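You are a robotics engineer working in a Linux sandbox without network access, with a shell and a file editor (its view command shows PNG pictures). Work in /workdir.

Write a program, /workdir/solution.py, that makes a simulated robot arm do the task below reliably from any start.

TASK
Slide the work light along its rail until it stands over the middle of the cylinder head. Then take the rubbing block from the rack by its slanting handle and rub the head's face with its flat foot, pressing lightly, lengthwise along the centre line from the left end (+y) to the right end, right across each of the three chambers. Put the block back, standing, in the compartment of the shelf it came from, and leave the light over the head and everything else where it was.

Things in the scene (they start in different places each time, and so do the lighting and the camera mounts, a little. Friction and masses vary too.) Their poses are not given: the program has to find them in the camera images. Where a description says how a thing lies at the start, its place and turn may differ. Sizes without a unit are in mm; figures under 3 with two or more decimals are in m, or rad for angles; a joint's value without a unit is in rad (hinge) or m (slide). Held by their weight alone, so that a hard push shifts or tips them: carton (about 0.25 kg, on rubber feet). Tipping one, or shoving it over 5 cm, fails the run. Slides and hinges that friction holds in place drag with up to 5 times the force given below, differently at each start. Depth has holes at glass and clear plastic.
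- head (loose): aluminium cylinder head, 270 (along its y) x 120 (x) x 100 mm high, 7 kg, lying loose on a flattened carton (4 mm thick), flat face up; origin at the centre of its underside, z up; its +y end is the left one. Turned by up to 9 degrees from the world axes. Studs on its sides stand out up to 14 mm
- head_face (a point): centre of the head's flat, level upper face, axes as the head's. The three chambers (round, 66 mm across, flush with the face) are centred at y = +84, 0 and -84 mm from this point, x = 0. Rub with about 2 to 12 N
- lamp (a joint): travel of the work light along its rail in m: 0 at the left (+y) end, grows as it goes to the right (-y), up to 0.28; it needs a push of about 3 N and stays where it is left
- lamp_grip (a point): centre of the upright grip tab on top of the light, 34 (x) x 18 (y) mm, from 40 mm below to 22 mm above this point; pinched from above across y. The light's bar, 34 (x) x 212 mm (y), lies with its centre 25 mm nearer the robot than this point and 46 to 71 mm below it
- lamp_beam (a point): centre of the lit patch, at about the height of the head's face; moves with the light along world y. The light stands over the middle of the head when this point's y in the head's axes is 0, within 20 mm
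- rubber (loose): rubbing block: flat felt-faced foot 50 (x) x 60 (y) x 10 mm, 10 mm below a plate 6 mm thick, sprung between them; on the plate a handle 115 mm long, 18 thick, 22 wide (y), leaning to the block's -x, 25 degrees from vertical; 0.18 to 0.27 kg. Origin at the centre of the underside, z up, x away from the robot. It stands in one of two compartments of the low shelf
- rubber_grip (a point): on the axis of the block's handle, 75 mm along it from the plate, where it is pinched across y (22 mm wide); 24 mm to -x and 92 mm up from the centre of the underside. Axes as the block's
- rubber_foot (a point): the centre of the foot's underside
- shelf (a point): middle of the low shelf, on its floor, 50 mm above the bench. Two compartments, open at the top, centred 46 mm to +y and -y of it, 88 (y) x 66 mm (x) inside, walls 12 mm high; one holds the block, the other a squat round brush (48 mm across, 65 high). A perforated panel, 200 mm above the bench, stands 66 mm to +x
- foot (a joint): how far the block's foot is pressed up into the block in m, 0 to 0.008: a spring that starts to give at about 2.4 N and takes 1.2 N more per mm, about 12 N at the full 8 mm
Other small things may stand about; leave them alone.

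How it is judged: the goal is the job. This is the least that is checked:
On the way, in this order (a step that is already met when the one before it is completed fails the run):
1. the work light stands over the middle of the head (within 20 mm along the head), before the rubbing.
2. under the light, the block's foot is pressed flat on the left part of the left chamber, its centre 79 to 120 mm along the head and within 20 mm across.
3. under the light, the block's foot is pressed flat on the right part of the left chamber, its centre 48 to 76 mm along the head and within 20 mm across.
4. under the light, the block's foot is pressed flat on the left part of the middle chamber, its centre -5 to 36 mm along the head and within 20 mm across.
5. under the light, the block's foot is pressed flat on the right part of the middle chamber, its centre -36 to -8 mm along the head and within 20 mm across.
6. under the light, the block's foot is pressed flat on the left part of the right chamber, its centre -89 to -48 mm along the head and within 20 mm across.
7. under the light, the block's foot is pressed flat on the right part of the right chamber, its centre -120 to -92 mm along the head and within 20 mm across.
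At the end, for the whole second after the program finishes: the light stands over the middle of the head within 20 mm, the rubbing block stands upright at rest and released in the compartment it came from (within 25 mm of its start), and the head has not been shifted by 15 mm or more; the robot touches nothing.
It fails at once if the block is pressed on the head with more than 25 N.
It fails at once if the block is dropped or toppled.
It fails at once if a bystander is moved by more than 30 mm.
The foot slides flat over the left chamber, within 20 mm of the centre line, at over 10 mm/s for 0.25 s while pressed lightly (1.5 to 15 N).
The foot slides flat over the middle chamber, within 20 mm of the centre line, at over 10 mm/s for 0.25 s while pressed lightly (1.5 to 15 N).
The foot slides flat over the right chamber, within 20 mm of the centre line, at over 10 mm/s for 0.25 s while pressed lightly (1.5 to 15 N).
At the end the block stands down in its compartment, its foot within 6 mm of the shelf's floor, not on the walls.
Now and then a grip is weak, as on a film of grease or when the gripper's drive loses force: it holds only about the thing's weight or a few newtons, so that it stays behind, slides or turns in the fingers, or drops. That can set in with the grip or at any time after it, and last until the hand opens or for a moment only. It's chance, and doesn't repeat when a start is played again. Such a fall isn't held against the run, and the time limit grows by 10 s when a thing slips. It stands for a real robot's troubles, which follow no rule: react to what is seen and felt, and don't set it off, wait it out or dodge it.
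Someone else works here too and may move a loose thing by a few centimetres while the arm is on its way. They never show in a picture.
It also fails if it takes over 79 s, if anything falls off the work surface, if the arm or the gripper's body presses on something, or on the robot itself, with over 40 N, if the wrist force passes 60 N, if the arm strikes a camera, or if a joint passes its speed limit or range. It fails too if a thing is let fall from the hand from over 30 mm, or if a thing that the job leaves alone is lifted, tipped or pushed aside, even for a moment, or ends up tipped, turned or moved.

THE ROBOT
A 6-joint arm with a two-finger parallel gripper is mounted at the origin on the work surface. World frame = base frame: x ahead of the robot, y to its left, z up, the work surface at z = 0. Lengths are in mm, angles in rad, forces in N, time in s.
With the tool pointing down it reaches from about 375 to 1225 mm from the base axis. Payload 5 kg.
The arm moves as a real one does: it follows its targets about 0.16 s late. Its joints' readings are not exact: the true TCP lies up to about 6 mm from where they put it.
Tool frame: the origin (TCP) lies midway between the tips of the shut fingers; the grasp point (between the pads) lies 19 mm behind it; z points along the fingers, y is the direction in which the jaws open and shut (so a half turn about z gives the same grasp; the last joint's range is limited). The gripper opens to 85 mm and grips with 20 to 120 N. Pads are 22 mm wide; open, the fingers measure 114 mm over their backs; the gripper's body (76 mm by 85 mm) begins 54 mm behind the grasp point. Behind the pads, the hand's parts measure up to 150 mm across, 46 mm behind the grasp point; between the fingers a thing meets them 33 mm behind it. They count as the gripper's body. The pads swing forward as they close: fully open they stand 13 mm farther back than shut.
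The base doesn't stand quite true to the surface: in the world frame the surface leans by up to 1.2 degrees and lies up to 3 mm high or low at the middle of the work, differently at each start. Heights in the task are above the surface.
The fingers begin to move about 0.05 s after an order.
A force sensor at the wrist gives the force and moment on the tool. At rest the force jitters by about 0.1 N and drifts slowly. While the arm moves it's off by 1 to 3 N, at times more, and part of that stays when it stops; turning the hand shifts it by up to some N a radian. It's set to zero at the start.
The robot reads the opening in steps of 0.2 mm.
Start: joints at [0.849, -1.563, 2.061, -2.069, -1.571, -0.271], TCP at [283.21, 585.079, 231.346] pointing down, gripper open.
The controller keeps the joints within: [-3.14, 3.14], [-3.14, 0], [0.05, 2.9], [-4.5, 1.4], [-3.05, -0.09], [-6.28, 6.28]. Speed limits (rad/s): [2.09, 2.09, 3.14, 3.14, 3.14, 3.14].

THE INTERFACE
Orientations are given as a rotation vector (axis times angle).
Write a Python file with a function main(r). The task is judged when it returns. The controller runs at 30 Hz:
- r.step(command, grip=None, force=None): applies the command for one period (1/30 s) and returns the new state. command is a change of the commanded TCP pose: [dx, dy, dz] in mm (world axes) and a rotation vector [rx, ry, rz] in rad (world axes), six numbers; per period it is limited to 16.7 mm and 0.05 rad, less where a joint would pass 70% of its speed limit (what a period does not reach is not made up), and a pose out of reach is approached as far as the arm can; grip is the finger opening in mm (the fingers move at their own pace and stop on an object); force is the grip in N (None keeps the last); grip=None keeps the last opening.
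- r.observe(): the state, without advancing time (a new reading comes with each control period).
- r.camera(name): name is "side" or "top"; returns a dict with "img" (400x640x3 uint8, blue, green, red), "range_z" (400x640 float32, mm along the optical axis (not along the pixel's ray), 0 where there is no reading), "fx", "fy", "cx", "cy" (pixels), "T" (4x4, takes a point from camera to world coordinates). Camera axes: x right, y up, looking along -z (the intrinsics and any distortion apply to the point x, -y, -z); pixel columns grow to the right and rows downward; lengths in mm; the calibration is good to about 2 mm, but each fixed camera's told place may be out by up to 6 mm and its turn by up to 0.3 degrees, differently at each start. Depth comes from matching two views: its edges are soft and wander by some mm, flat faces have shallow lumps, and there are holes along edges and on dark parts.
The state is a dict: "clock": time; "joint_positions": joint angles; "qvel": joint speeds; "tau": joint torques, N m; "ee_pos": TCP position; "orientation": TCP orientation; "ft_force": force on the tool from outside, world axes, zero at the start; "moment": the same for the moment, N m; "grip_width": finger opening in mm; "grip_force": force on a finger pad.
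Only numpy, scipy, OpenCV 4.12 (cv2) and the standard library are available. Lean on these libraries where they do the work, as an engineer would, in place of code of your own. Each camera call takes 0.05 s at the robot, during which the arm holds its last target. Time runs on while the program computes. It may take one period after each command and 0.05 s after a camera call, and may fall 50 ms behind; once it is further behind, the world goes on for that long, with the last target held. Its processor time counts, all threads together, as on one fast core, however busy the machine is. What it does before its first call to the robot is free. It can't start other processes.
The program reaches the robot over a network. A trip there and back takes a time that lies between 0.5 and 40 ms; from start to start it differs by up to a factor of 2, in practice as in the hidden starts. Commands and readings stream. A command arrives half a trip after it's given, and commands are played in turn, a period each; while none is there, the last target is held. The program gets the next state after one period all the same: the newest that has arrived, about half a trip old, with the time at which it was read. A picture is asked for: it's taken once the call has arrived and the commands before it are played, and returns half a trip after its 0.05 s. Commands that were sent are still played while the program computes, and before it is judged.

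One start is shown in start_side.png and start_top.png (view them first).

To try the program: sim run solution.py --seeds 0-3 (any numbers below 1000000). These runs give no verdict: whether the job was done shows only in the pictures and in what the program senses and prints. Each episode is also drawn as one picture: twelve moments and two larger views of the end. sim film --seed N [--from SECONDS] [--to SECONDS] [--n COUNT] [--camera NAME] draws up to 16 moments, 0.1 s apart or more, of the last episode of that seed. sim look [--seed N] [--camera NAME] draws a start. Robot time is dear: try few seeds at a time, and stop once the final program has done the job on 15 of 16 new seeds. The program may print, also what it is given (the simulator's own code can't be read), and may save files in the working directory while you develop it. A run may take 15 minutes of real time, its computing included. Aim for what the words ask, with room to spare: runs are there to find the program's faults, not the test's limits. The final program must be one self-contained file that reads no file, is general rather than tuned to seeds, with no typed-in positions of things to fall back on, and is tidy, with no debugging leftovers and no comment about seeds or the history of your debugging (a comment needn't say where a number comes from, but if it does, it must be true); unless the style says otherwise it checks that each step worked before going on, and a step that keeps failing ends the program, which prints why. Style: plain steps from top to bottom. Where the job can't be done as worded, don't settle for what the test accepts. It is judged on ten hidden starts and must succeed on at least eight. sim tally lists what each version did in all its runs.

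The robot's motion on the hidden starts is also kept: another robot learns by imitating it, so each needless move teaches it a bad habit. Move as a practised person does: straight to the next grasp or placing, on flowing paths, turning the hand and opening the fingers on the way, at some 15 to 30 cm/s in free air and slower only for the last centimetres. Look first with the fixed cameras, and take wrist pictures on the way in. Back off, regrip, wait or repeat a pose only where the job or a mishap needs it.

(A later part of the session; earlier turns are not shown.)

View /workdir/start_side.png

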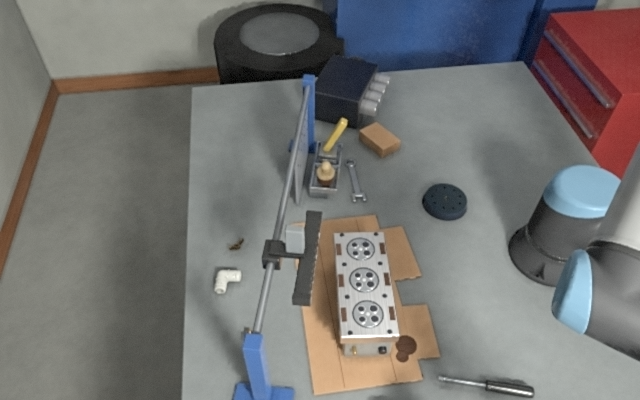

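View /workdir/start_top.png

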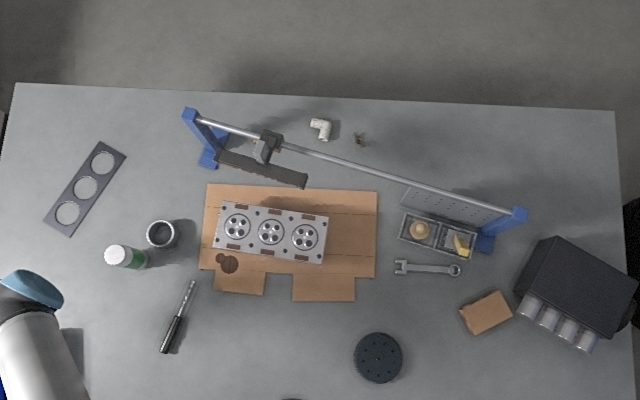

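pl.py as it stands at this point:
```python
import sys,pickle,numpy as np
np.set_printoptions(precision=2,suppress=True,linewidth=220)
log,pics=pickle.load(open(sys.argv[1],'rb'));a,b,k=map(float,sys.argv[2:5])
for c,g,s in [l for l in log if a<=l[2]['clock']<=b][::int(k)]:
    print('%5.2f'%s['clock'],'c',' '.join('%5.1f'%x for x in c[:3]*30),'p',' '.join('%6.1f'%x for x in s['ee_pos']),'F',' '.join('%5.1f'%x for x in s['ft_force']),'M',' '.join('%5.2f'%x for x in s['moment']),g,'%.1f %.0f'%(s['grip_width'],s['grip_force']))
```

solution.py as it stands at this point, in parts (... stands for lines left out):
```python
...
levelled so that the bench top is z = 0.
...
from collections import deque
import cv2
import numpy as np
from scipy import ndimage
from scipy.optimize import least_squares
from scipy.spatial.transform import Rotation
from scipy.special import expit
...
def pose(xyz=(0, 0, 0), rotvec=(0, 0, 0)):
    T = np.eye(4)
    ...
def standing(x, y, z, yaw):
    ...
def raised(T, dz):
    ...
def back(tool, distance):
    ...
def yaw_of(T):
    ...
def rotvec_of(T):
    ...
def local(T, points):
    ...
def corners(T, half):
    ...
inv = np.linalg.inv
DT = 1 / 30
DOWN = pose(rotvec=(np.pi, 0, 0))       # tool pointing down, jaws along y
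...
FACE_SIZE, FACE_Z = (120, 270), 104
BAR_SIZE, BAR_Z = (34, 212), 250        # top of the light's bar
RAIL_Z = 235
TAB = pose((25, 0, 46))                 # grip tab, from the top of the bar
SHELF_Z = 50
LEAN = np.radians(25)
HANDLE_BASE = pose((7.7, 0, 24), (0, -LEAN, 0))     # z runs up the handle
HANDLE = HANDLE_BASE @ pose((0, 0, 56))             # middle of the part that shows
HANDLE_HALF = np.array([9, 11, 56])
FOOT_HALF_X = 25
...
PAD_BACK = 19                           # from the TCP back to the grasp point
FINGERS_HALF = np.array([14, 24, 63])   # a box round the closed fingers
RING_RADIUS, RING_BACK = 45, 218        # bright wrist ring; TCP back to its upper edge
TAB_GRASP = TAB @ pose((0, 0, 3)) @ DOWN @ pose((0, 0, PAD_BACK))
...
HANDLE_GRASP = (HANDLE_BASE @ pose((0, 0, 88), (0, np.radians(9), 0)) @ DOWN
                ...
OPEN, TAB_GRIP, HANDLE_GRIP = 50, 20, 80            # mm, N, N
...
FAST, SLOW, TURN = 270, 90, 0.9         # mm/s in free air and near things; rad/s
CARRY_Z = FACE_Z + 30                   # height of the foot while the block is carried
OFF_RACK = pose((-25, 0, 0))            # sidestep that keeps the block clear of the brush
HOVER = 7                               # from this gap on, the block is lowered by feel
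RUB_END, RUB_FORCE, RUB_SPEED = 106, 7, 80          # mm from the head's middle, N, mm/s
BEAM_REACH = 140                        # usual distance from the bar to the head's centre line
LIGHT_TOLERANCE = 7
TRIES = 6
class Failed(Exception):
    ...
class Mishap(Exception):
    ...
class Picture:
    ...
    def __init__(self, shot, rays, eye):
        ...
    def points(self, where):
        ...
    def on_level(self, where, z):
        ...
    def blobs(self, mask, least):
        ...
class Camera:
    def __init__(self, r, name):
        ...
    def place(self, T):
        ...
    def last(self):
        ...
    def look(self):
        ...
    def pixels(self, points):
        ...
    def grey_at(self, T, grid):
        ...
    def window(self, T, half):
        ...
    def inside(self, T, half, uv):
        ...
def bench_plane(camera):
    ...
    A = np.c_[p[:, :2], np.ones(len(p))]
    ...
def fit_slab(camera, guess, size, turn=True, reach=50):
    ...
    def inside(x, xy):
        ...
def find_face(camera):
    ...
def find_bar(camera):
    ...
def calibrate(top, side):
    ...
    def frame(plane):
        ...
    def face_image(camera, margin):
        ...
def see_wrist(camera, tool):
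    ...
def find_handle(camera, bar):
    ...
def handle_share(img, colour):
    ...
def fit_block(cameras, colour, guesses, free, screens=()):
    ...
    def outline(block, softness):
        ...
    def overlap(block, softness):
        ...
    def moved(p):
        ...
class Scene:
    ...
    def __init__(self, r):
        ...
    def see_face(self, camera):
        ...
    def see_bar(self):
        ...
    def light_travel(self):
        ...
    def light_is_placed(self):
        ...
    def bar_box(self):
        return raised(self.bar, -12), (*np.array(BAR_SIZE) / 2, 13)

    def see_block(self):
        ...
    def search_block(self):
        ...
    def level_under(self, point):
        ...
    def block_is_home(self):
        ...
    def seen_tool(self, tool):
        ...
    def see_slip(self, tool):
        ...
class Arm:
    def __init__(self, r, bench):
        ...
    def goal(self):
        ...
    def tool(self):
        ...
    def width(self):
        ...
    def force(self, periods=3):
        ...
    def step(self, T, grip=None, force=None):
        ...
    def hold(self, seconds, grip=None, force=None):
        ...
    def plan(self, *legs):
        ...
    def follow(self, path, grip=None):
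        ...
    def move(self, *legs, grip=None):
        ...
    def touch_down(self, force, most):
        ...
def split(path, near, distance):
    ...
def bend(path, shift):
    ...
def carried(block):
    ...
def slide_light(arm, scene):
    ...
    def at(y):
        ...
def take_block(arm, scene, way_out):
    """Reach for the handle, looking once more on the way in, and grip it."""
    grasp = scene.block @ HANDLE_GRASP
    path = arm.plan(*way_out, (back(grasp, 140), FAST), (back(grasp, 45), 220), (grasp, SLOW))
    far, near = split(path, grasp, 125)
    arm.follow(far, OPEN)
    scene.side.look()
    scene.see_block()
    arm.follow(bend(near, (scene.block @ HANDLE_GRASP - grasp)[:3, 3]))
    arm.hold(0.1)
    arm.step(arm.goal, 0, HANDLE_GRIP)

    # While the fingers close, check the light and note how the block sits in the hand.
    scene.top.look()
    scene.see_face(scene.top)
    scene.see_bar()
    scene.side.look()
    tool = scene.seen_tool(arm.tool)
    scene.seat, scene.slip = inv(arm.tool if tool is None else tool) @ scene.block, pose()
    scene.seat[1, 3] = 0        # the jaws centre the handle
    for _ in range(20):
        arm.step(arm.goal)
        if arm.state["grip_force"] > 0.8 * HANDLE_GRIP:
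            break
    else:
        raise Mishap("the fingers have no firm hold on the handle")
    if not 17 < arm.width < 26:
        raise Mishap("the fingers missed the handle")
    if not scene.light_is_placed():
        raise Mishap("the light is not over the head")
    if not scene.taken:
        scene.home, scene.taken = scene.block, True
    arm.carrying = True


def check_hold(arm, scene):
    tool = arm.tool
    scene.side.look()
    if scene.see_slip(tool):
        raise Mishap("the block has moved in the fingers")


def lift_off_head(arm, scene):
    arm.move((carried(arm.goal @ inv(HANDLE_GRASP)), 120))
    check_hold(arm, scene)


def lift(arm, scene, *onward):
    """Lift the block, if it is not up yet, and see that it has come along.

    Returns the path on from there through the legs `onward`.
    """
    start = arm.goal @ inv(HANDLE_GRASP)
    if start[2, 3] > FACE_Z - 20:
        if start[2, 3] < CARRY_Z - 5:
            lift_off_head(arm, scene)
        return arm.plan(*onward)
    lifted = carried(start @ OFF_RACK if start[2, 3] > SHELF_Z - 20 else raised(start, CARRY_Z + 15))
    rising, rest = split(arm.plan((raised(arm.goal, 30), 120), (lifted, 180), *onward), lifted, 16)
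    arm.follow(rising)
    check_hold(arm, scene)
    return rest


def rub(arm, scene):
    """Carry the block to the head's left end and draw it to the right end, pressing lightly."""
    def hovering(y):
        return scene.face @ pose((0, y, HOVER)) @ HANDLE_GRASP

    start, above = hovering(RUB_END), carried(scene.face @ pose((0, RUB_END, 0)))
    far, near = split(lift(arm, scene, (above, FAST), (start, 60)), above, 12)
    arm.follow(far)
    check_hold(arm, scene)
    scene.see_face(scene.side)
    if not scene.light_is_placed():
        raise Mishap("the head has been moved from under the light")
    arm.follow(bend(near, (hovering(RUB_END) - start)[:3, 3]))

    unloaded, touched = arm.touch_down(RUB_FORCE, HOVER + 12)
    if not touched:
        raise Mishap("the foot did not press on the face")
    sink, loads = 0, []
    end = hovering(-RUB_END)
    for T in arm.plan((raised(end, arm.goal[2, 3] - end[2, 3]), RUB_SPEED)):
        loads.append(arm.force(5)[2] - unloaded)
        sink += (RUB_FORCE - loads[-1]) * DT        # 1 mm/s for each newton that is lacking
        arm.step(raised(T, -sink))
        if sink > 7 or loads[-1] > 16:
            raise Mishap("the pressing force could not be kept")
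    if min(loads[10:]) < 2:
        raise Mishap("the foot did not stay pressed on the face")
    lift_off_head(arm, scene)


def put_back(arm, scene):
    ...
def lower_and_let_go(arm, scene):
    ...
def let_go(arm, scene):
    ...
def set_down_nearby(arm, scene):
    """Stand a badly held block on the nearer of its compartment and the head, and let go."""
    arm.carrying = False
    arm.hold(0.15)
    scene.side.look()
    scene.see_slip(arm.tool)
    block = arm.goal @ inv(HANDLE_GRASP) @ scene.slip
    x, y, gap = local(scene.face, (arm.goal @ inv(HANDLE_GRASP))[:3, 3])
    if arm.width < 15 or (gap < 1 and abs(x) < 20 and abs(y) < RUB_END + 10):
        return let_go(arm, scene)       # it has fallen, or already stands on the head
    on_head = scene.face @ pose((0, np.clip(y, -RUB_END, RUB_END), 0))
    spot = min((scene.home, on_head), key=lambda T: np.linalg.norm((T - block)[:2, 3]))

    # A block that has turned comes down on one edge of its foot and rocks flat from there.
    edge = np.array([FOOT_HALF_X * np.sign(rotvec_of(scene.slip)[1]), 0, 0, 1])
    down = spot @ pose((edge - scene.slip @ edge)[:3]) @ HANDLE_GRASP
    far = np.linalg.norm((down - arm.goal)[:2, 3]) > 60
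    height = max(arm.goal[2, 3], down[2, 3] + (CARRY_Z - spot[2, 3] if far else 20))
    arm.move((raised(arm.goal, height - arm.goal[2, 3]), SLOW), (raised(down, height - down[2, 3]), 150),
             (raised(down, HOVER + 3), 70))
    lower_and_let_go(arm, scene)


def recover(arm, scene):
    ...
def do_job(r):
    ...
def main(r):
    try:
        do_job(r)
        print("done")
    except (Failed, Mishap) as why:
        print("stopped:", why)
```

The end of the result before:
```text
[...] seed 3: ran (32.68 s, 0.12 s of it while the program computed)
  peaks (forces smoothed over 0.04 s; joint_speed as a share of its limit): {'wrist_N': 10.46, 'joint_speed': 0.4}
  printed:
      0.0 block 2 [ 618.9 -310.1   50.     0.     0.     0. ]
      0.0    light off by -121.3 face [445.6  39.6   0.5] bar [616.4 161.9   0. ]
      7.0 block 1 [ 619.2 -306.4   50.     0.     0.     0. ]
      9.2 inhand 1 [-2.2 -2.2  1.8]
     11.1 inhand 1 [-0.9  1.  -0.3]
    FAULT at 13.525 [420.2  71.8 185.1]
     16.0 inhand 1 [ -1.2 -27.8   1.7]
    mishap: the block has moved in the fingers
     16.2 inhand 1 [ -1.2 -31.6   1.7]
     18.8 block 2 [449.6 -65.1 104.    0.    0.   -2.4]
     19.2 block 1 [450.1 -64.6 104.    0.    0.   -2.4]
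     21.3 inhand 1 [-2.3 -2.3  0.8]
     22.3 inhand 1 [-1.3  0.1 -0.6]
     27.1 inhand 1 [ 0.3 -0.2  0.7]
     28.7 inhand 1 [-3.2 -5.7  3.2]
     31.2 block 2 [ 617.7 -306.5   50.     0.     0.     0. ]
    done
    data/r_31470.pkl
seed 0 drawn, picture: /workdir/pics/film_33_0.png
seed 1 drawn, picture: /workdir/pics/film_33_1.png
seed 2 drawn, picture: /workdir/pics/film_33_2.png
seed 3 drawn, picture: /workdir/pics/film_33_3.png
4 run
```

```bash
cd /workdir; python3 - <<'E'
s=open('solution.py').read()
def rep(a,b):
    global s
    assert s.count(a)==1,a
    s=s.replace(a,b)
rep("return raised(self.bar, -12), (*np.array(BAR_SIZE) / 2, 13)",'''"""A box round the light's bar, with room for its end caps."""
        return raised(self.bar, -12), (*(np.array(BAR_SIZE) / 2 + (5, 8)), 16)''')
rep('''    path = arm.plan(*way_out, (back(grasp, 140), FAST), (back(grasp, 45), 220), (grasp, SLOW))
''','''    afar = np.linalg.norm(local(grasp, arm.goal[:3, 3])[:2]) > 40
    way_in = [(back(grasp, 140), FAST)] if afar else []
    path = arm.plan(*way_out, *way_in, (back(grasp, 55), 220), (grasp, SLOW))
''')
a=s.index("    block = arm.goal @ inv(HANDLE_GRASP) @ scene.slip");b=s.index("    far = np.linalg.norm((down")
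s=s[:a]+'''    block = arm.goal @ inv(HANDLE_GRASP) @ scene.slip
    y = local(scene.face, block[:3, 3])[1]
    on_head = scene.face @ pose((0, np.clip(y, -RUB_END, RUB_END), 0))
    spot = min((scene.home, on_head), key=lambda T: np.linalg.norm((T - block)[:2, 3]))
    gap = local(spot, block[:3, 3])
    if arm.width < 15 or (gap[2] < 4 and np.linalg.norm(gap[:2]) < 20):
        return let_go(arm, scene)       # it has fallen, or stands there already

    # A block that has turned comes down on one edge of its foot and rocks flat from there.
    edge = np.array([FOOT_HALF_X * np.sign(rotvec_of(scene.slip)[1]), 0, 0, 1])
    down = spot @ pose((edge - scene.slip @ edge)[:3]) @ HANDLE_GRASP
'''+s[b:]
rep('''    lift_off_head(arm, scene)


def put_back''','''    lift_off_head(arm, scene)
    print(f"rubbed with {min(loads[10:]):.1f} to {max(loads):.1f} N")


def put_back''')
rep('''scene.light_is_placed():
            return
''','''scene.light_is_placed():
            off = np.linalg.norm((scene.block - scene.home)[:3, 3])
            return print(f"done: the block stands {off:.0f} mm from where it stood")
''')
rep('''        do_job(r)
        print("done")
''','''        do_job(r)
''')
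open('solution.py','w').write(s)
E
cat > fault2.py <<'E'

_K=lambda:int(abs(_Q[0].pics[0][1]['T'][0,3])*100)
_sl=slide_light;_n=[0]
def slide_light(arm,scene):
    _n[0]+=1
    if _n[0]==1 and _K()==33319: scene.face=pose((28,-32,0))@scene.face@pose(rotvec=(0,0,.08))
    if _n[0]==1 and _K()==33845:
        lt=scene.light_travel;scene.light_travel=lambda:lt()+35
        out=_sl(arm,scene);del scene.light_travel
        scene.bar=scene.bar@pose((0,-35,0));return out
    return _sl(arm,scene)
_rub=rub;_m=[0]
def rub(arm,scene):
    _m[0]+=1
    if _m[0]==1 and _K()==33319: scene.face=pose((-30,3,0))@scene.face
    return _rub(arm,scene)
E
cat solution.py rec.py fault2.py > dev.py; sim run dev.py --seeds 1,4; sim film --seed 4 --from 10.8 --to 16.5 --n 12
```

```text
seed 1: ran (28.93 s, 0.12 s of it while the program computed)
  peaks (forces smoothed over 0.04 s; joint_speed as a share of its limit): {'wrist_N': 8.67, 'joint_speed': 0.34}
  printed:
      0.0 block 2 [ 612.4 -233.9   50.     0.     0.    -0.4]
      0.0    light off by -202.7 face [422.2  -4.5  -8.4] bar [607.7 180.9  -0.4]
      7.0 block 1 [ 612.9 -232.8   50.     0.     0.    -0.4]
      8.3    slab top 34 [606.2 -21.8  -0.4] [606.3  17.8  -0.4]
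      8.6    light off by -39.6 face [422.2  -4.5  -8.4] bar [606.5  17.8  -0.4]
    mishap: the light is not over the head
      9.8 block 2 [ 612.2 -234.    50.     0.     0.    -0.4]
      9.8    light off by -39.6 face [422.2  -4.5  -8.4] bar [606.5  17.8  -0.4]
     14.8 block 1 [ 613.5 -231.7   50.     0.     0.    -0.4]
     17.0 inhand 1 None
     18.5 inhand 1 [-2.4  2.1 -1.4]
     23.5 inhand 1 [-4.  -0.2 -0.1]
    rubbed with 7.0 to 8.4 N
     24.9 inhand 1 [-1.7 -1.4 -1.6]
     27.4 block 2 [ 611.6 -233.2   50.     0.     0.    -0.4]
    done: the block stands 1 mm from where it stood
    data/r_33845.pkl
seed 4: ran (21.86 s, 0.06 s of it while the program computed)
  peaks (forces smoothed over 0.04 s; joint_speed as a share of its limit): {'wrist_N': 11.4, 'joint_speed': 0.33}
  printed:
      0.0 block 2 [ 574.5 -352.2   50.     0.     0.    -6.4]
      0.0    light off by -92.8 face [506.   59.5  -4.1] bar [621.7 141.3  -6.4]
      3.2    slab side 120 [534.   27.5   0.4] [509.3  63.8  -3.4]
      7.0 block 1 [ 575.5 -353.3   50.     0.     0.    -6.4]
      9.3 inhand 1 [-3.  -4.1  1.7]
     11.3 inhand 1 [ 2.2  2.7 -1.4]
     11.3    slab side 120 [476.2  63.3  -4.3] [508.2  62.8  -3.6]
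     11.3    light off by -1.2 face [505.2  59.3  -4.5] bar [611.3  49.8  -6.4]
     16.3 inhand 1 [-0.5 -3.6 -0.8]
    rubbed with 6.8 to 8.4 N
     17.9 inhand 1 [-4.6 -5.1  2.5]
     20.4 block 2 [ 575.1 -349.9   50.     0.     0.    -6.4]
     20.4    light off by -1.2 face [505.2  59.3  -4.5] bar [611.3  49.8  -6.4]
    done: the block stands 2 mm from where it stood
    data/r_33319.pkl
seed 1 drawn, picture: /workdir/pics/film_35_1.png
seed 4 drawn, picture: /workdir/pics/film_35_4.png
2 run
picture: /workdir/pics/part_2_4.png
```

View /workdir/pics/part_2_4.png

```bash
cd /workdir; python3 pl.py data/r_33319.pkl 10.9 16.5 4; cat solution.py
```

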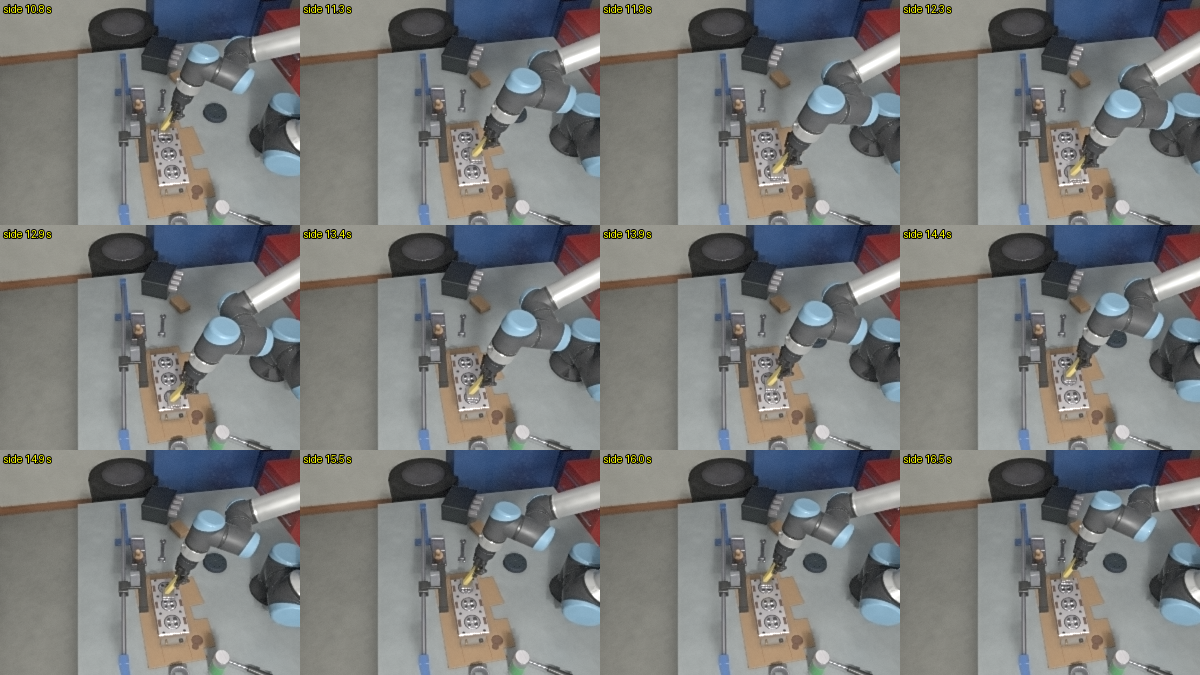

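```text
10.92 c -34.0 267.9  -0.1 p  488.1   -0.7  221.9 F  -0.1   2.2  -3.4 M  0.12  0.75  0.00 None 21.1 78
11.05 c -34.0 267.9  -0.1 p  483.6   35.0  221.9 F  -0.6   3.1  -2.2 M  0.12  0.76 -0.01 None 21.1 78
11.18 c -34.0 267.9  -0.1 p  479.1   70.6  221.9 F  -0.3   0.9  -3.1 M  0.13  0.76 -0.01 None 21.1 78
11.32 c -30.5 239.9  -6.3 p  474.5  106.3  221.9 F  -0.5   2.0  -3.5 M  0.13  0.76 -0.01 None 21.1 78
11.52 c  73.9  74.3 -42.0 p  468.7  149.9  221.3 F  -0.1   2.6  -3.3 M  0.17  0.78  0.00 None 21.1 78
11.65 c 144.1 -18.4 -61.7 p  470.5  164.3  218.6 F  -1.5   3.3  -2.6 M  0.33  1.00  0.04 None 21.1 78
11.78 c  -0.7  -0.1 -50.9 p  484.4  168.3  212.3 F   0.9   2.1  -2.7 M  0.18  0.63  0.02 None 21.1 78
11.92 c  -0.2  -0.0 -14.8 p  492.8  168.3  204.8 F   0.2   1.9  -2.6 M  0.12  0.66 -0.01 None 21.1 78
12.05 c  -0.3  -0.0 -20.1 p  494.3  168.2  200.0 F  -0.1   1.7  -2.9 M  0.11  0.76 -0.01 None 21.1 78
12.18 c  -0.3  -0.0 -19.8 p  494.7  168.2  198.2 F   0.1   2.0  -2.4 M  0.12  0.74 -0.01 None 21.1 78
12.32 c  -0.3  -0.0 -19.7 p  494.7  168.2  195.8 F  -0.4   2.3  -2.4 M  0.11  0.75 -0.01 None 21.1 78
12.45 c  -0.3  -0.0 -18.7 p  494.6  168.2  193.2 F  -0.2   1.9  -2.8 M  0.12  0.75 -0.01 None 21.1 78
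12.58 c  -0.3  -0.0 -20.3 p  494.6  168.2  190.6 F  -0.9   2.1   1.0 M  0.03  0.68 -0.03 None 21.1 78
12.72 c  -0.1  -0.9  -2.3 p  494.9  168.2  188.5 F  -1.7   2.2   3.7 M -0.02  0.63 -0.02 None 21.1 79
12.85 c  -2.6 -33.2   0.2 p  495.0  168.1  187.0 F  -1.6   3.0   5.3 M  0.28  0.51  0.06 None 21.1 79
12.98 c  -6.0 -75.5   1.3 p  495.0  166.1  186.8 F   0.4   4.4   5.8 M  0.65 -0.00  0.19 None 21.1 79
13.12 c  -6.3 -79.7   1.6 p  494.5  159.3  186.9 F   0.3   4.1   4.9 M  0.61 -0.02  0.16 None 21.1 79
13.25 c  -6.3 -79.8   0.9 p  493.8  149.5  187.1 F   0.2   4.2   5.1 M  0.56 -0.00  0.16 None 21.1 79
13.38 c  -6.3 -79.7   1.3 p  492.9  139.0  187.2 F  -0.4   4.6   4.9 M  0.54  0.01  0.15 None 21.1 79
13.52 c  -6.3 -79.7   1.0 p  492.1  128.4  187.3 F   0.4   3.6   5.0 M  0.54  0.03  0.16 None 21.1 79
13.65 c  -6.3 -79.8   0.8 p  491.2  117.7  187.5 F  -0.0   3.9   4.5 M  0.52  0.03  0.15 None 21.1 79
13.78 c  -6.3 -79.8   0.5 p  490.4  107.1  187.6 F  -0.2   3.7   4.7 M  0.50  0.03  0.15 None 21.1 79
13.92 c  -6.3 -79.8   0.5 p  489.5   96.5  187.7 F   0.3   3.6   4.5 M  0.49  0.03  0.15 None 21.1 79
14.05 c  -6.3 -79.8   0.5 p  488.7   85.8  187.8 F   0.1   4.0   4.6 M  0.50  0.05  0.15 None 21.1 79
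14.18 c  -6.3 -79.8   0.6 p  487.9   75.2  187.8 F   0.2   3.7   4.7 M  0.50  0.04  0.14 None 21.1 79
14.32 c  -6.3 -79.8   0.4 p  487.0   64.5  187.9 F   0.1   3.9   4.1 M  0.48  0.04  0.15 None 21.1 79
14.45 c  -6.3 -79.8   0.5 p  486.2   53.9  187.9 F   0.3   2.9   5.0 M  0.49  0.04  0.15 None 21.1 79
14.58 c  -6.3 -79.7   1.0 p  485.3   43.2  188.0 F   0.2   3.7   5.1 M  0.48  0.05  0.15 None 21.1 79
14.72 c  -6.3 -79.8   0.8 p  484.5   32.6  188.1 F   0.3   4.0   3.9 M  0.48  0.04  0.14 None 21.1 79
14.85 c  -6.3 -79.8   0.2 p  483.6   22.0  188.2 F   0.2   3.1   4.4 M  0.49  0.05  0.14 None 21.1 79
14.98 c  -6.3 -79.8   0.2 p  482.8   11.3  188.2 F   0.1   3.9   4.4 M  0.47  0.05  0.15 None 21.1 79
15.12 c  -6.3 -79.8   0.2 p  481.9    0.7  188.3 F   0.1   4.2   4.3 M  0.49  0.04  0.16 None 21.1 79
15.25 c  -6.3 -79.8   0.1 p  481.1  -10.0  188.3 F   0.4   3.4   4.6 M  0.48  0.03  0.16 None 21.1 79
15.38 c  -6.1 -77.2   0.3 p  480.3  -20.6  188.3 F   0.7   3.9   4.7 M  0.50  0.05  0.16 None 21.1 79
15.52 c  -3.1 -39.9   0.6 p  479.4  -31.0  188.4 F  -0.0   3.2   4.2 M  0.45  0.03  0.14 None 21.1 79
15.65 c  -0.2  -2.6   0.2 p  478.8  -39.1  188.4 F   0.2   3.3   4.4 M  0.39  0.03  0.13 None 21.1 79
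15.78 c   0.2   0.0  16.3 p  478.5  -42.4  188.5 F   0.0   3.4   4.6 M  0.44  0.02  0.15 None 21.1 79
15.92 c   1.2   0.2  88.7 p  478.4  -43.1  189.3 F   0.8   3.3   2.7 M  0.39 -0.01  0.13 None 21.1 79
16.05 c   1.5   0.2 109.7 p  478.0  -43.0  195.2 F  -1.1   1.8  -4.2 M  0.15  0.85 -0.00 None 21.1 78
16.18 c   0.6   0.1  42.6 p  478.2  -43.0  207.6 F  -0.8   2.3  -2.6 M  0.10  0.75 -0.02 None 21.1 78
16.32 c   0.0   0.0   0.8 p  478.5  -43.1  217.9 F  -0.0   1.6  -2.1 M  0.10  0.72 -0.01 None 21.1 78
"""Slide the work light over the cylinder head, rub the head's face, put the block back.

Lengths are in mm. Poses are 4x4 matrices in the bench frame: the world frame
levelled so that the bench top is z = 0.
"""
from collections import deque

import cv2
import numpy as np
from scipy import ndimage
from scipy.optimize import least_squares
from scipy.spatial.transform import Rotation
from scipy.special import expit

cv2.setNumThreads(1)


def pose(xyz=(0, 0, 0), rotvec=(0, 0, 0)):
    T = np.eye(4)
    T[:3, :3] = cv2.Rodrigues(np.array(rotvec, float))[0]
    T[:3, 3] = xyz
    return T


def standing(x, y, z, yaw):
    return pose((x, y, z), (0, 0, yaw))


def raised(T, dz):
    return pose((0, 0, dz)) @ T


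def back(tool, distance):
    return tool @ pose((0, 0, -distance))


def yaw_of(T):
    return np.arctan2(-T[0, 1], T[1, 1])


def rotvec_of(T):
    return Rotation.from_matrix(T[:3, :3]).as_rotvec()


def local(T, points):
    """Points expressed in the axes of pose T."""
    return (points - T[:3, 3]) @ T[:3, :3]


def corners(T, half):
    """The corners of a box of half sizes `half` at pose T."""
    return ((np.indices((2, 2, 2)).reshape(3, -1).T * 2 - 1) * half) @ T[:3, :3].T + T[:3, 3]


inv = np.linalg.inv
DT = 1 / 30
DOWN = pose(rotvec=(np.pi, 0, 0))       # tool pointing down, jaws along y

# The things. Heights are above the bench.
FACE_SIZE, FACE_Z = (120, 270), 104
BAR_SIZE, BAR_Z = (34, 212), 250        # top of the light's bar
RAIL_Z = 235
TAB = pose((25, 0, 46))                 # grip tab, from the top of the bar
SHELF_Z = 50
LEAN = np.radians(25)
HANDLE_BASE = pose((7.7, 0, 24), (0, -LEAN, 0))     # z runs up the handle
HANDLE = HANDLE_BASE @ pose((0, 0, 56))             # middle of the part that shows
HANDLE_HALF = np.array([9, 11, 56])
FOOT_HALF_X = 25

# The hand.
PAD_BACK = 19                           # from the TCP back to the grasp point
FINGERS_HALF = np.array([14, 24, 63])   # a box round the closed fingers
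RING_RADIUS, RING_BACK = 45, 218        # bright wrist ring; TCP back to its upper edge
TAB_GRASP = TAB @ pose((0, 0, 3)) @ DOWN @ pose((0, 0, PAD_BACK))
# High enough on the handle that its end clears the palm; the hand leans less than the
# handle, which keeps the wrist away from the robot's base.
HANDLE_GRASP = (HANDLE_BASE @ pose((0, 0, 88), (0, np.radians(9), 0)) @ DOWN
                @ pose((0, 0, PAD_BACK)))
OPEN, TAB_GRIP, HANDLE_GRIP = 50, 20, 80            # mm, N, N

# The job.
FAST, SLOW, TURN = 270, 90, 0.9         # mm/s in free air and near things; rad/s
CARRY_Z = FACE_Z + 30                   # height of the foot while the block is carried
OFF_RACK = pose((-25, 0, 0))            # sidestep that keeps the block clear of the brush
HOVER = 7                               # from this gap on, the block is lowered by feel
RUB_END, RUB_FORCE, RUB_SPEED = 106, 7, 80          # mm from the head's middle, N, mm/s
BEAM_REACH = 140                        # usual distance from the bar to the head's centre line
LIGHT_TOLERANCE = 7
TRIES = 6


class Failed(Exception):
    """The job cannot go on."""


class Mishap(Exception):
    """A step did not work and is worth another try."""


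# ---------------------------------------------------------------- seeing

class Picture:
    """One camera picture, with a bench-frame ray and point for each pixel."""

    def __init__(self, shot, rays, eye):
        self.img, self.depth = shot["img"], shot["range_z"]
        self.rays, self.eye = rays, eye
        self.z = np.where(self.depth > 0, eye[2] + self.depth * rays[..., 2], np.nan)

    def points(self, where):
        return self.eye + self.rays[where] * self.depth[where][..., None]

    def on_level(self, where, z):
        """Where the pixels' rays cross the level z."""
        rays = self.rays[where]
        return self.eye + rays * ((z - self.eye[2]) / rays[..., 2:])

    def blobs(self, mask, least):
        """Pixel indices of each connected patch of at least `least` pixels."""
        _, labels, stats, _ = cv2.connectedComponentsWithStats(mask.astype(np.uint8))
        for i, (u, v, w, h, area) in enumerate(stats):
            if i and area >= least:
                rows, cols = np.nonzero(labels[v:v + h, u:u + w] == i)
                yield rows + v, cols + u


class Camera:
    def __init__(self, r, name):
        self.r, self.name = r, name
        self.shot = shot = r.camera(name)
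        v, u = np.indices(shot["range_z"].shape, np.float32)
        self.own_rays = np.dstack([(u - shot["cx"]) / shot["fx"], (shot["cy"] - v) / shot["fy"],
                                   -np.ones_like(u)]).astype(np.float32)
        self.place(shot["T"])

    def place(self, T):
        self.T = T
        self.rays = cv2.transform(self.own_rays, T[:3, :3])

    def last(self):
        return Picture(self.shot, self.rays, self.T[:3, 3])

    def look(self):
        self.shot = self.r.camera(self.name)
        return self.last()

    def pixels(self, points):
        q, s = local(self.T, points), self.shot
        return s["cx"] - s["fx"] * q[..., 0] / q[..., 2], s["cy"] + s["fy"] * q[..., 1] / q[..., 2]

    def grey_at(self, T, grid):
        """The picture's brightness at a grid of points given in the axes of pose T."""
        u, v = self.pixels(grid @ T[:3, :3].T + T[:3, 3])
        grey = cv2.cvtColor(self.shot["img"], cv2.COLOR_BGR2GRAY)
        return cv2.remap(grey, u.astype(np.float32), v.astype(np.float32), cv2.INTER_LINEAR,
                         borderMode=cv2.BORDER_REPLICATE)

    def window(self, T, half):
        """The picture region that covers a box of half sizes `half` at pose T."""
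        u, v = self.pixels(corners(T, half))
        return np.s_[max(int(v.min()), 0):max(int(v.max()), 1), max(int(u.min()), 0):max(int(u.max()), 1)]

    def inside(self, T, half, uv):
        """How many pixels each of `uv` lies inside the outline of such a box."""
        points = np.column_stack(self.pixels(corners(T, half)))
        hull = points[cv2.convexHull(points.astype(np.float32), returnPoints=False).ravel()]
        edges = np.roll(hull, -1, axis=0) - hull
        inward = edges[:, ::-1] * (-1, 1) / np.linalg.norm(edges, axis=1, keepdims=True)
        return (inward @ uv.T - (inward * hull).sum(axis=1, keepdims=True)).min(axis=0)


def bench_plane(camera):
    """The bench top as this camera sees it: z = a x + b y + c."""
    p = camera.last().points(np.s_[::6, ::6]).reshape(-1, 3)
    p = p[np.abs(p[:, 2]) < 40]
    A = np.c_[p[:, :2], np.ones(len(p))]
    keep = np.ones(len(p), bool)
    for tolerance in (20, 10, 6, 4, 3, 3):
        plane = np.linalg.lstsq(A[keep], p[keep, 2], rcond=None)[0]
        keep = np.abs(A @ plane - p[:, 2]) < tolerance
    return plane


def fit_slab(camera, guess, size, turn=True, reach=50):
    """Pose of a level rectangle near `guess`, or None. Pixels hidden by higher things are ignored."""
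    picture, z, half = camera.last(), guess[2, 3], np.array(size) / 2
    window = camera.window(guess, (*(half + reach), 0))
    height = picture.z[window] - z
    known = height < 9
    xy, on = picture.on_level(window, z)[known][:, :2], height[known] > -12

    def inside(x, xy):
        c, s = np.cos(x[2]), np.sin(x[2])
        q = np.abs((xy - x[:2]) @ np.array([[c, -s], [s, c]])) - half
        return -np.maximum(q[:, 0], q[:, 1])

    x = np.array([guess[0, 3], guess[1, 3], yaw_of(guess)])
    free = 3 if turn else 2
    for softness, band, stride in ((10, reach, 11), (2.5, 12, 2)):
        near = np.flatnonzero(np.abs(inside(x, xy)) < band)[::stride]
        if on[near].sum() < 15:
            return None
        edge, label = xy[near], on[near]
        x[:free] = least_squares(lambda p: expit(inside(np.r_[p, x[free:]], edge) / softness) - label,
                                 x[:free], x_scale=(1, 1, 0.01)[:free], ftol=1e-3, max_nfev=12).x
    covered = on[inside(x, xy) > 6]
    return standing(x[0], x[1], z, x[2]) if covered.size > 100 and covered.mean() > 0.85 else None


def find_face(camera):
    """The head's face: the patch at its height that has its size."""
    picture = camera.last()
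    for blob in picture.blobs(np.abs(picture.z - FACE_Z) < 9, 1500):
        centre, sides, angle = cv2.minAreaRect(picture.on_level(blob, FACE_Z)[:, :2].astype(np.float32))
        if np.allclose(sorted(sides), FACE_SIZE, atol=25):
            yaw = np.radians((angle + 45) % 90 - 45)
            face = fit_slab(camera, standing(*centre, FACE_Z, yaw), FACE_SIZE)
            if face is not None:
                return face
    raise Failed("the cylinder head is not in view")


def find_bar(camera):
    """The light's bar, turned as the rail is. The grip tab is the small peak that marks it."""
    picture, tab_z = camera.last(), BAR_Z + TAB[2, 3]
    rail_level = picture.on_level(np.abs(picture.z - RAIL_Z) < 8, RAIL_Z)[:, :2]
    for blob in picture.blobs(picture.z > tab_z, 20):
        if len(blob[0]) > 500 or not 10 < picture.z[blob].max() - tab_z < 35:
            continue
        tab = np.median(picture.points(blob), axis=0)
        dx, dy = (rail_level - tab[:2]).T
        rail = rail_level[(np.abs(dx - 45) < 15 + 0.25 * np.abs(dy)) & (np.abs(dy) > 125)]
        if len(rail) < 100:
            continue
        for _ in range(3):
            ux, uy, x0, y0 = cv2.fitLine(rail.astype(np.float32), cv2.DIST_L1, 0, 0.01, 0.001).ravel()
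            rail = rail[np.abs((rail - (x0, y0)) @ (uy, -ux)) < 12]
        guess = standing(*tab[:2], tab_z, np.arctan(-ux / uy)) @ inv(TAB)
        bar = fit_slab(camera, guess, BAR_SIZE, turn=False, reach=25)
        if bar is not None:
            return bar
    raise Failed("the work light is not in view")


def calibrate(top, side):
    """Level both cameras on the bench and make them agree on the head's face.

    Returns the bench frame's pose in the world.
    """
    pivot = top.last().on_level((200, 320), 0)

    def frame(plane):
        a, b, c = plane
        return pose(pivot + (0, 0, a * pivot[0] + b * pivot[1] + c), (b, -a, 0)) @ pose(-pivot)

    planes = [bench_plane(camera) for camera in (top, side)]
    for camera, plane in zip((top, side), planes):
        camera.place(inv(frame(plane)) @ camera.T)

    face = find_face(top)

    def face_image(camera, margin):
        x, y = np.mgrid[-52 - margin:53 + margin, -127 - margin:128 + margin]
        return camera.grey_at(face, np.dstack([x, y, 0 * x]))

    match = cv2.matchTemplate(face_image(side, 24), face_image(top, 0), cv2.TM_CCOEFF_NORMED)
    dy, dx = np.array(cv2.minMaxLoc(match)[3]) - 24
    gap = face[:3, :3] @ (dx, dy, 0)
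    top.place(pose(gap / 2) @ top.T)
    side.place(pose(-gap / 2) @ side.T)
    return frame(np.mean(planes, axis=0))


def see_wrist(camera, tool):
    """How far the hand is seen to lie from `tool`, its pose by the joints; None if unclear.
< truncated lines 318-498 >
...    [self.bar_box()])
                if block is not None:
                    self.block = block
                    return True
        return False

    def level_under(self, point):
        """Height of whatever a block stands on whose handle is seen at `point`."""
        on_face, on_shelf = local(self.face, point), local(self.home, point) + (15, 0, 0)
        if on_face[2] > 35 and np.all(np.abs(on_face[:2]) < np.array(FACE_SIZE) / 2 + 45):
            return FACE_Z
        return SHELF_Z if on_shelf[2] > 35 and np.all(np.abs(on_shelf[:2]) < 45) else 2

    def block_is_home(self):
        return np.all(np.abs(local(self.home, self.block[:3, 3])) < (9, 14, 1))

    def seen_tool(self, tool):
        """The hand's pose in the side picture, given roughly where it is; None if unclear."""
        error = see_wrist(self.side, tool)
        return None if error is None else pose(error) @ tool

    def see_slip(self, tool):
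        """Measure how the block has moved in the fingers; returns whether that is too much."""
        tool = self.seen_tool(tool)
        if tool is None:
            return False
        block, pads = tool @ self.seat, pose(back(HANDLE_GRASP, PAD_BACK)[:3, 3])
        guesses = [block @ pads @ pose((0, 0, -slide), (0, turn, 0)) @ inv(pads)
                   for slide in (0, 20) for turn in (0, 0.2, 0.4)]
        seen = fit_block([self.side], self.colour, guesses, (0, 2, 4),
                         [(back(tool, 60), FINGERS_HALF), self.bar_box()])
        if seen is None:
            return False
        slip = inv(block) @ seen
        slipped = abs(slip[0, 3]) > 9 or slip[2, 3] < -11 or abs(rotvec_of(slip)[1]) > 0.11
        self.slip = slip if slipped else pose()
        return slipped


# ---------------------------------------------------------------- moving

class Arm:
    def __init__(self, r, bench):
        self.r, self.bench = r, bench
        self.state = r.observe()
        self.sent = pose(self.state["ee_pos"], self.state["orientation"])
        self.forces = deque([np.zeros(3)], maxlen=20)
        self.carrying = False

    @property
    def goal(self):
        return inv(self.bench) @ self.sent

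    @property
    def tool(self):
        state = self.r.observe()
        return inv(self.bench) @ pose(state["ee_pos"], state["orientation"])

    @property
    def width(self):
        return self.state["grip_width"]

    def force(self, periods=3):
        """The wrist force: the median over the last periods."""
        return np.median(list(self.forces)[-periods:], axis=0)

    def step(self, T, grip=None, force=None):
        T = self.bench @ T
        command = np.r_[T[:3, 3] - self.sent[:3, 3], rotvec_of(T @ inv(self.sent))]
        self.state, self.sent = self.r.step(command, grip, force), T
        self.forces.append(self.state["ft_force"] @ self.bench[:3, :3])
        if self.carrying and self.width < 15:
            raise Mishap("the block has left the fingers")
        if self.carrying and self.state["grip_force"] < HANDLE_GRIP / 4:
            raise Mishap("the grip has gone weak")

    def hold(self, seconds, grip=None, force=None):
        for _ in range(round(seconds / DT)):
            self.step(self.goal, grip, force)

    def plan(self, *legs):
        """One pose per period through the legs (pose, speed), with corners and ends rounded."""
        start = self.goal
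        knots, times = [np.r_[start[:3, 3], 0, 0, 0]], [0]
        for T, speed in legs:
            knots.append(np.r_[T[:3, 3], rotvec_of(T @ inv(start))])
            travel, turn = np.linalg.norm((knots[-1] - knots[-2]).reshape(2, 3), axis=1)
            times.append(times[-1] + max(travel / speed, turn / TURN, 1e-3))
        t = np.arange(-4 * DT, times[-1] + 6 * DT, DT)
        path = np.column_stack([np.interp(t, times, column) for column in np.transpose(knots)])
        window = np.hanning(13)
        path = ndimage.convolve1d(path, window / window.sum(), axis=0, mode="nearest")
        attitude = pose(rotvec=rotvec_of(start))
        return [pose(x[:3], x[3:]) @ attitude for x in path]

    def follow(self, path, grip=None):
        """Run through a path in free air. On meeting something, go back a little way."""
        for T in path:
            self.step(T, grip)
            push = self.force(1)
            if np.linalg.norm(push) > 12 and np.linalg.norm(push - self.force(20)) > 8:
                clear = self.tool[:3, 3] + 6 * push / np.linalg.norm(push)
                for _ in range(10):
                    gap = clear - self.goal[:3, 3]
                    self.step(pose(gap / max(np.linalg.norm(gap) / 10, 1)) @ self.goal)
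                raise Mishap("the hand met something on its way")

    def move(self, *legs, grip=None):
        self.follow(self.plan(*legs), grip)

    def touch_down(self, force, most):
        """Lower the hand until it presses with nearly `force`, by `most` at the most.

        Returns the sensor's unloaded reading and whether the force was reached.
        """
        unloaded, floor = self.force(20)[2], self.goal[2, 3] - most
        while self.goal[2, 3] > floor:
            lack = force - (self.force()[2] - unloaded)
            if lack < force / 3:
                return unloaded, True
            self.step(raised(self.goal, -20 * lack / force * DT))
        return unloaded, False


def split(path, near, distance):
    """The path up to where it comes within `distance` of the pose `near`, and the rest."""
    gaps = [np.linalg.norm(T[:3, 3] - near[:3, 3]) for T in path]
    i = int(np.argmax(np.array(gaps) < distance))
    return path[:i], path[i:]


def bend(path, shift):
    """The path, drawn smoothly aside so that it ends `shift` from where it did."""
    ramp = np.sin(np.pi / 2 * np.clip(np.linspace(0, 2, len(path)), 0, 1)) ** 2
    return [pose(k * shift) @ T for k, T in zip(ramp, path)]


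def carried(block):
    """The hand's pose that holds the block at carrying height over the pose `block`."""
    return raised(block, max(CARRY_Z - block[2, 3], 0)) @ HANDLE_GRASP


# ---------------------------------------------------------------- the steps

def slide_light(arm, scene):
    """Pinch the tab, slide the light over the head and open the fingers.

    Returns the leg that takes the hand off the tab, to flow into the next move.
    """
    grasp = scene.bar @ TAB_GRASP
    side = np.sign(local(scene.bar, arm.goal[:3, 3])[1])
    way_in = scene.bar @ pose((-50, 60 * side, 75)) @ TAB_GRASP
    arm.move((way_in, FAST), (back(grasp, 50), FAST), (grasp, 130), grip=OPEN)
    arm.hold(0.1, 40, TAB_GRIP)

    # Seeing the wrist ties the cameras to the arm.
    scene.side.look()
    error = see_wrist(scene.side, arm.tool)
    if error is not None:
        arm.bench = arm.bench @ pose(-error)
    scene.see_face(scene.side)
    travel, along = scene.light_travel(), scene.bar[:3, 1]

    def at(y):
        return pose(along * (y - local(scene.bar, arm.goal[:3, 3])[1])) @ arm.goal

    # Close a little ahead of the tab, so as not to press the light against its end stop.
    centring = arm.plan((at(4 * np.sign(travel)), SLOW))
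    for i, T in enumerate(centring):
        arm.step(T, 0 if i >= len(centring) - 5 else None)
    arm.hold(0.1)
    if arm.width > 26:
        arm.hold(0.2)
    if not 14 < arm.width < 26:
        raise Mishap("the fingers missed the light's tab")

    # Give way across the rail, which guides the light.
    give = np.zeros(3)
    for T in arm.plan((at(travel), 150)):
        push = arm.force(1)
        give += 0.15 * DT * (push - along * (push @ along))
        arm.step(pose(give) @ T)
    arm.hold(0.1)
    arm.hold(0.2, OPEN)
    scene.bar = scene.bar @ pose((0, travel, 0))
    return [(back(arm.goal, 60), 200)]


def take_block(arm, scene, way_out):
    """Reach for the handle, looking once more on the way in, and grip it."""
    grasp = scene.block @ HANDLE_GRASP
    afar = np.linalg.norm(local(grasp, arm.goal[:3, 3])[:2]) > 40
    way_in = [(back(grasp, 140), FAST)] if afar else []
    path = arm.plan(*way_out, *way_in, (back(grasp, 55), 220), (grasp, SLOW))
    far, near = split(path, grasp, 125)
    arm.follow(far, OPEN)
    scene.side.look()
    scene.see_block()
    arm.follow(bend(near, (scene.block @ HANDLE_GRASP - grasp)[:3, 3]))
    arm.hold(0.1)
    arm.step(arm.goal, 0, HANDLE_GRIP)

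    # While the fingers close, check the light and note how the block sits in the hand.
    scene.top.look()
    scene.see_face(scene.top)
    scene.see_bar()
    scene.side.look()
    tool = scene.seen_tool(arm.tool)
    scene.seat, scene.slip = inv(arm.tool if tool is None else tool) @ scene.block, pose()
    scene.seat[1, 3] = 0        # the jaws centre the handle
    for _ in range(20):
        arm.step(arm.goal)
        if arm.state["grip_force"] > 0.8 * HANDLE_GRIP:
            break
    else:
        raise Mishap("the fingers have no firm hold on the handle")
    if not 17 < arm.width < 26:
        raise Mishap("the fingers missed the handle")
    if not scene.light_is_placed():
        raise Mishap("the light is not over the head")
    if not scene.taken:
        scene.home, scene.taken = scene.block, True
    arm.carrying = True


def check_hold(arm, scene):
    tool = arm.tool
    scene.side.look()
    if scene.see_slip(tool):
        raise Mishap("the block has moved in the fingers")


def lift_off_head(arm, scene):
    arm.move((carried(arm.goal @ inv(HANDLE_GRASP)), 120))
    check_hold(arm, scene)


def lift(arm, scene, *onward):
    """Lift the block, if it is not up yet, and see that it has come along.

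    Returns the path on from there through the legs `onward`.
    """
    start = arm.goal @ inv(HANDLE_GRASP)
    if start[2, 3] > FACE_Z - 20:
        if start[2, 3] < CARRY_Z - 5:
            lift_off_head(arm, scene)
        return arm.plan(*onward)
    lifted = carried(start @ OFF_RACK if start[2, 3] > SHELF_Z - 20 else raised(start, CARRY_Z + 15))
    rising, rest = split(arm.plan((raised(arm.goal, 30), 120), (lifted, 180), *onward), lifted, 16)
    arm.follow(rising)
    check_hold(arm, scene)
    return rest


def rub(arm, scene):
    """Carry the block to the head's left end and draw it to the right end, pressing lightly."""
    def hovering(y):
        return scene.face @ pose((0, y, HOVER)) @ HANDLE_GRASP

    start, above = hovering(RUB_END), carried(scene.face @ pose((0, RUB_END, 0)))
    far, near = split(lift(arm, scene, (above, FAST), (start, 60)), above, 12)
    arm.follow(far)
    check_hold(arm, scene)
    scene.see_face(scene.side)
    if not scene.light_is_placed():
        raise Mishap("the head has been moved from under the light")
    arm.follow(bend(near, (hovering(RUB_END) - start)[:3, 3]))

    unloaded, touched = arm.touch_down(RUB_FORCE, HOVER + 12)
    if not touched:
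        raise Mishap("the foot did not press on the face")
    sink, loads = 0, []
    end = hovering(-RUB_END)
    for T in arm.plan((raised(end, arm.goal[2, 3] - end[2, 3]), RUB_SPEED)):
        loads.append(arm.force(5)[2] - unloaded)
        sink += (RUB_FORCE - loads[-1]) * DT        # 1 mm/s for each newton that is lacking
        arm.step(raised(T, -sink))
        if sink > 7 or loads[-1] > 16:
            raise Mishap("the pressing force could not be kept")
    if min(loads[10:]) < 2:
        raise Mishap("the foot did not stay pressed on the face")
    lift_off_head(arm, scene)
    print(f"rubbed with {min(loads[10:]):.1f} to {max(loads):.1f} N")


def put_back(arm, scene):
    """Carry the block to its compartment and stand it there."""
    home = scene.home @ HANDLE_GRASP
    path = lift(arm, scene, (carried(scene.home @ OFF_RACK), FAST), (raised(home, 40), 180), (raised(home, HOVER), 70))
    far, near = split(path, home, 45)
    arm.follow(far)
    check_hold(arm, scene)
    arm.follow(near)
    lower_and_let_go(arm, scene)


def lower_and_let_go(arm, scene):
    arm.carrying = False
    arm.touch_down(5, HOVER + 6)
    let_go(arm, scene)


def let_go(arm, scene):
    """Open the fingers, draw the hand back and see where the block stands."""
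    arm.carrying = False
    arm.hold(0.3, OPEN)
    aside = raised(carried(scene.face @ pose((0, RUB_END, 0))), 130)
    for viewpoint in (back(arm.goal, 110), aside):
        arm.move((viewpoint, 200))
        for camera in scene.cameras:
            camera.look()
        scene.see_face(scene.side)
        if scene.search_block():
            return
    raise Failed("the block is not standing anywhere in view")


def set_down_nearby(arm, scene):
    """Stand a badly held block on the nearer of its compartment and the head, and let go."""
    arm.carrying = False
    arm.hold(0.15)
    scene.side.look()
    scene.see_slip(arm.tool)
    block = arm.goal @ inv(HANDLE_GRASP) @ scene.slip
    y = local(scene.face, block[:3, 3])[1]
    on_head = scene.face @ pose((0, np.clip(y, -RUB_END, RUB_END), 0))
    spot = min((scene.home, on_head), key=lambda T: np.linalg.norm((T - block)[:2, 3]))
    gap = local(spot, block[:3, 3])
    if arm.width < 15 or (gap[2] < 4 and np.linalg.norm(gap[:2]) < 20):
        return let_go(arm, scene)       # it has fallen, or stands there already

    # A block that has turned comes down on one edge of its foot and rocks flat from there.
    edge = np.array([FOOT_HALF_X * np.sign(rotvec_of(scene.slip)[1]), 0, 0, 1])
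    down = spot @ pose((edge - scene.slip @ edge)[:3]) @ HANDLE_GRASP
    far = np.linalg.norm((down - arm.goal)[:2, 3]) > 60
    height = max(arm.goal[2, 3], down[2, 3] + (CARRY_Z - spot[2, 3] if far else 20))
    arm.move((raised(arm.goal, height - arm.goal[2, 3]), SLOW), (raised(down, height - down[2, 3]), 150),
             (raised(down, HOVER + 3), 70))
    lower_and_let_go(arm, scene)


def recover(arm, scene):
    """End with an empty hand, clear of things, and the block's place known."""
    if arm.carrying:
        try:
            return set_down_nearby(arm, scene)
        except Mishap as mishap:
            print("mishap:", mishap)
    let_go(arm, scene)


def do_job(r):
    scene = Scene(r)
    arm = Arm(r, scene.bench)
    rubbed = False
    for _ in range(TRIES):
        try:
            way_out = [] if scene.light_is_placed() else slide_light(arm, scene)
            if rubbed and scene.block_is_home():
                arm.move(*way_out)
            else:
                take_block(arm, scene, way_out)
                if not rubbed:
                    rub(arm, scene)
                    rubbed = True
                put_back(arm, scene)
        except Mishap as mishap:
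            print("mishap:", mishap)
            recover(arm, scene)
        if rubbed and scene.block_is_home() and scene.light_is_placed():
            off = np.linalg.norm((scene.block - scene.home)[:3, 3])
            return print(f"done: the block stands {off:.0f} mm from where it stood")
    raise Failed(f"the job was still not done after {TRIES} tries")


def main(r):
    try:
        do_job(r)
    except (Failed, Mishap) as why:
        print("stopped:", why)
```

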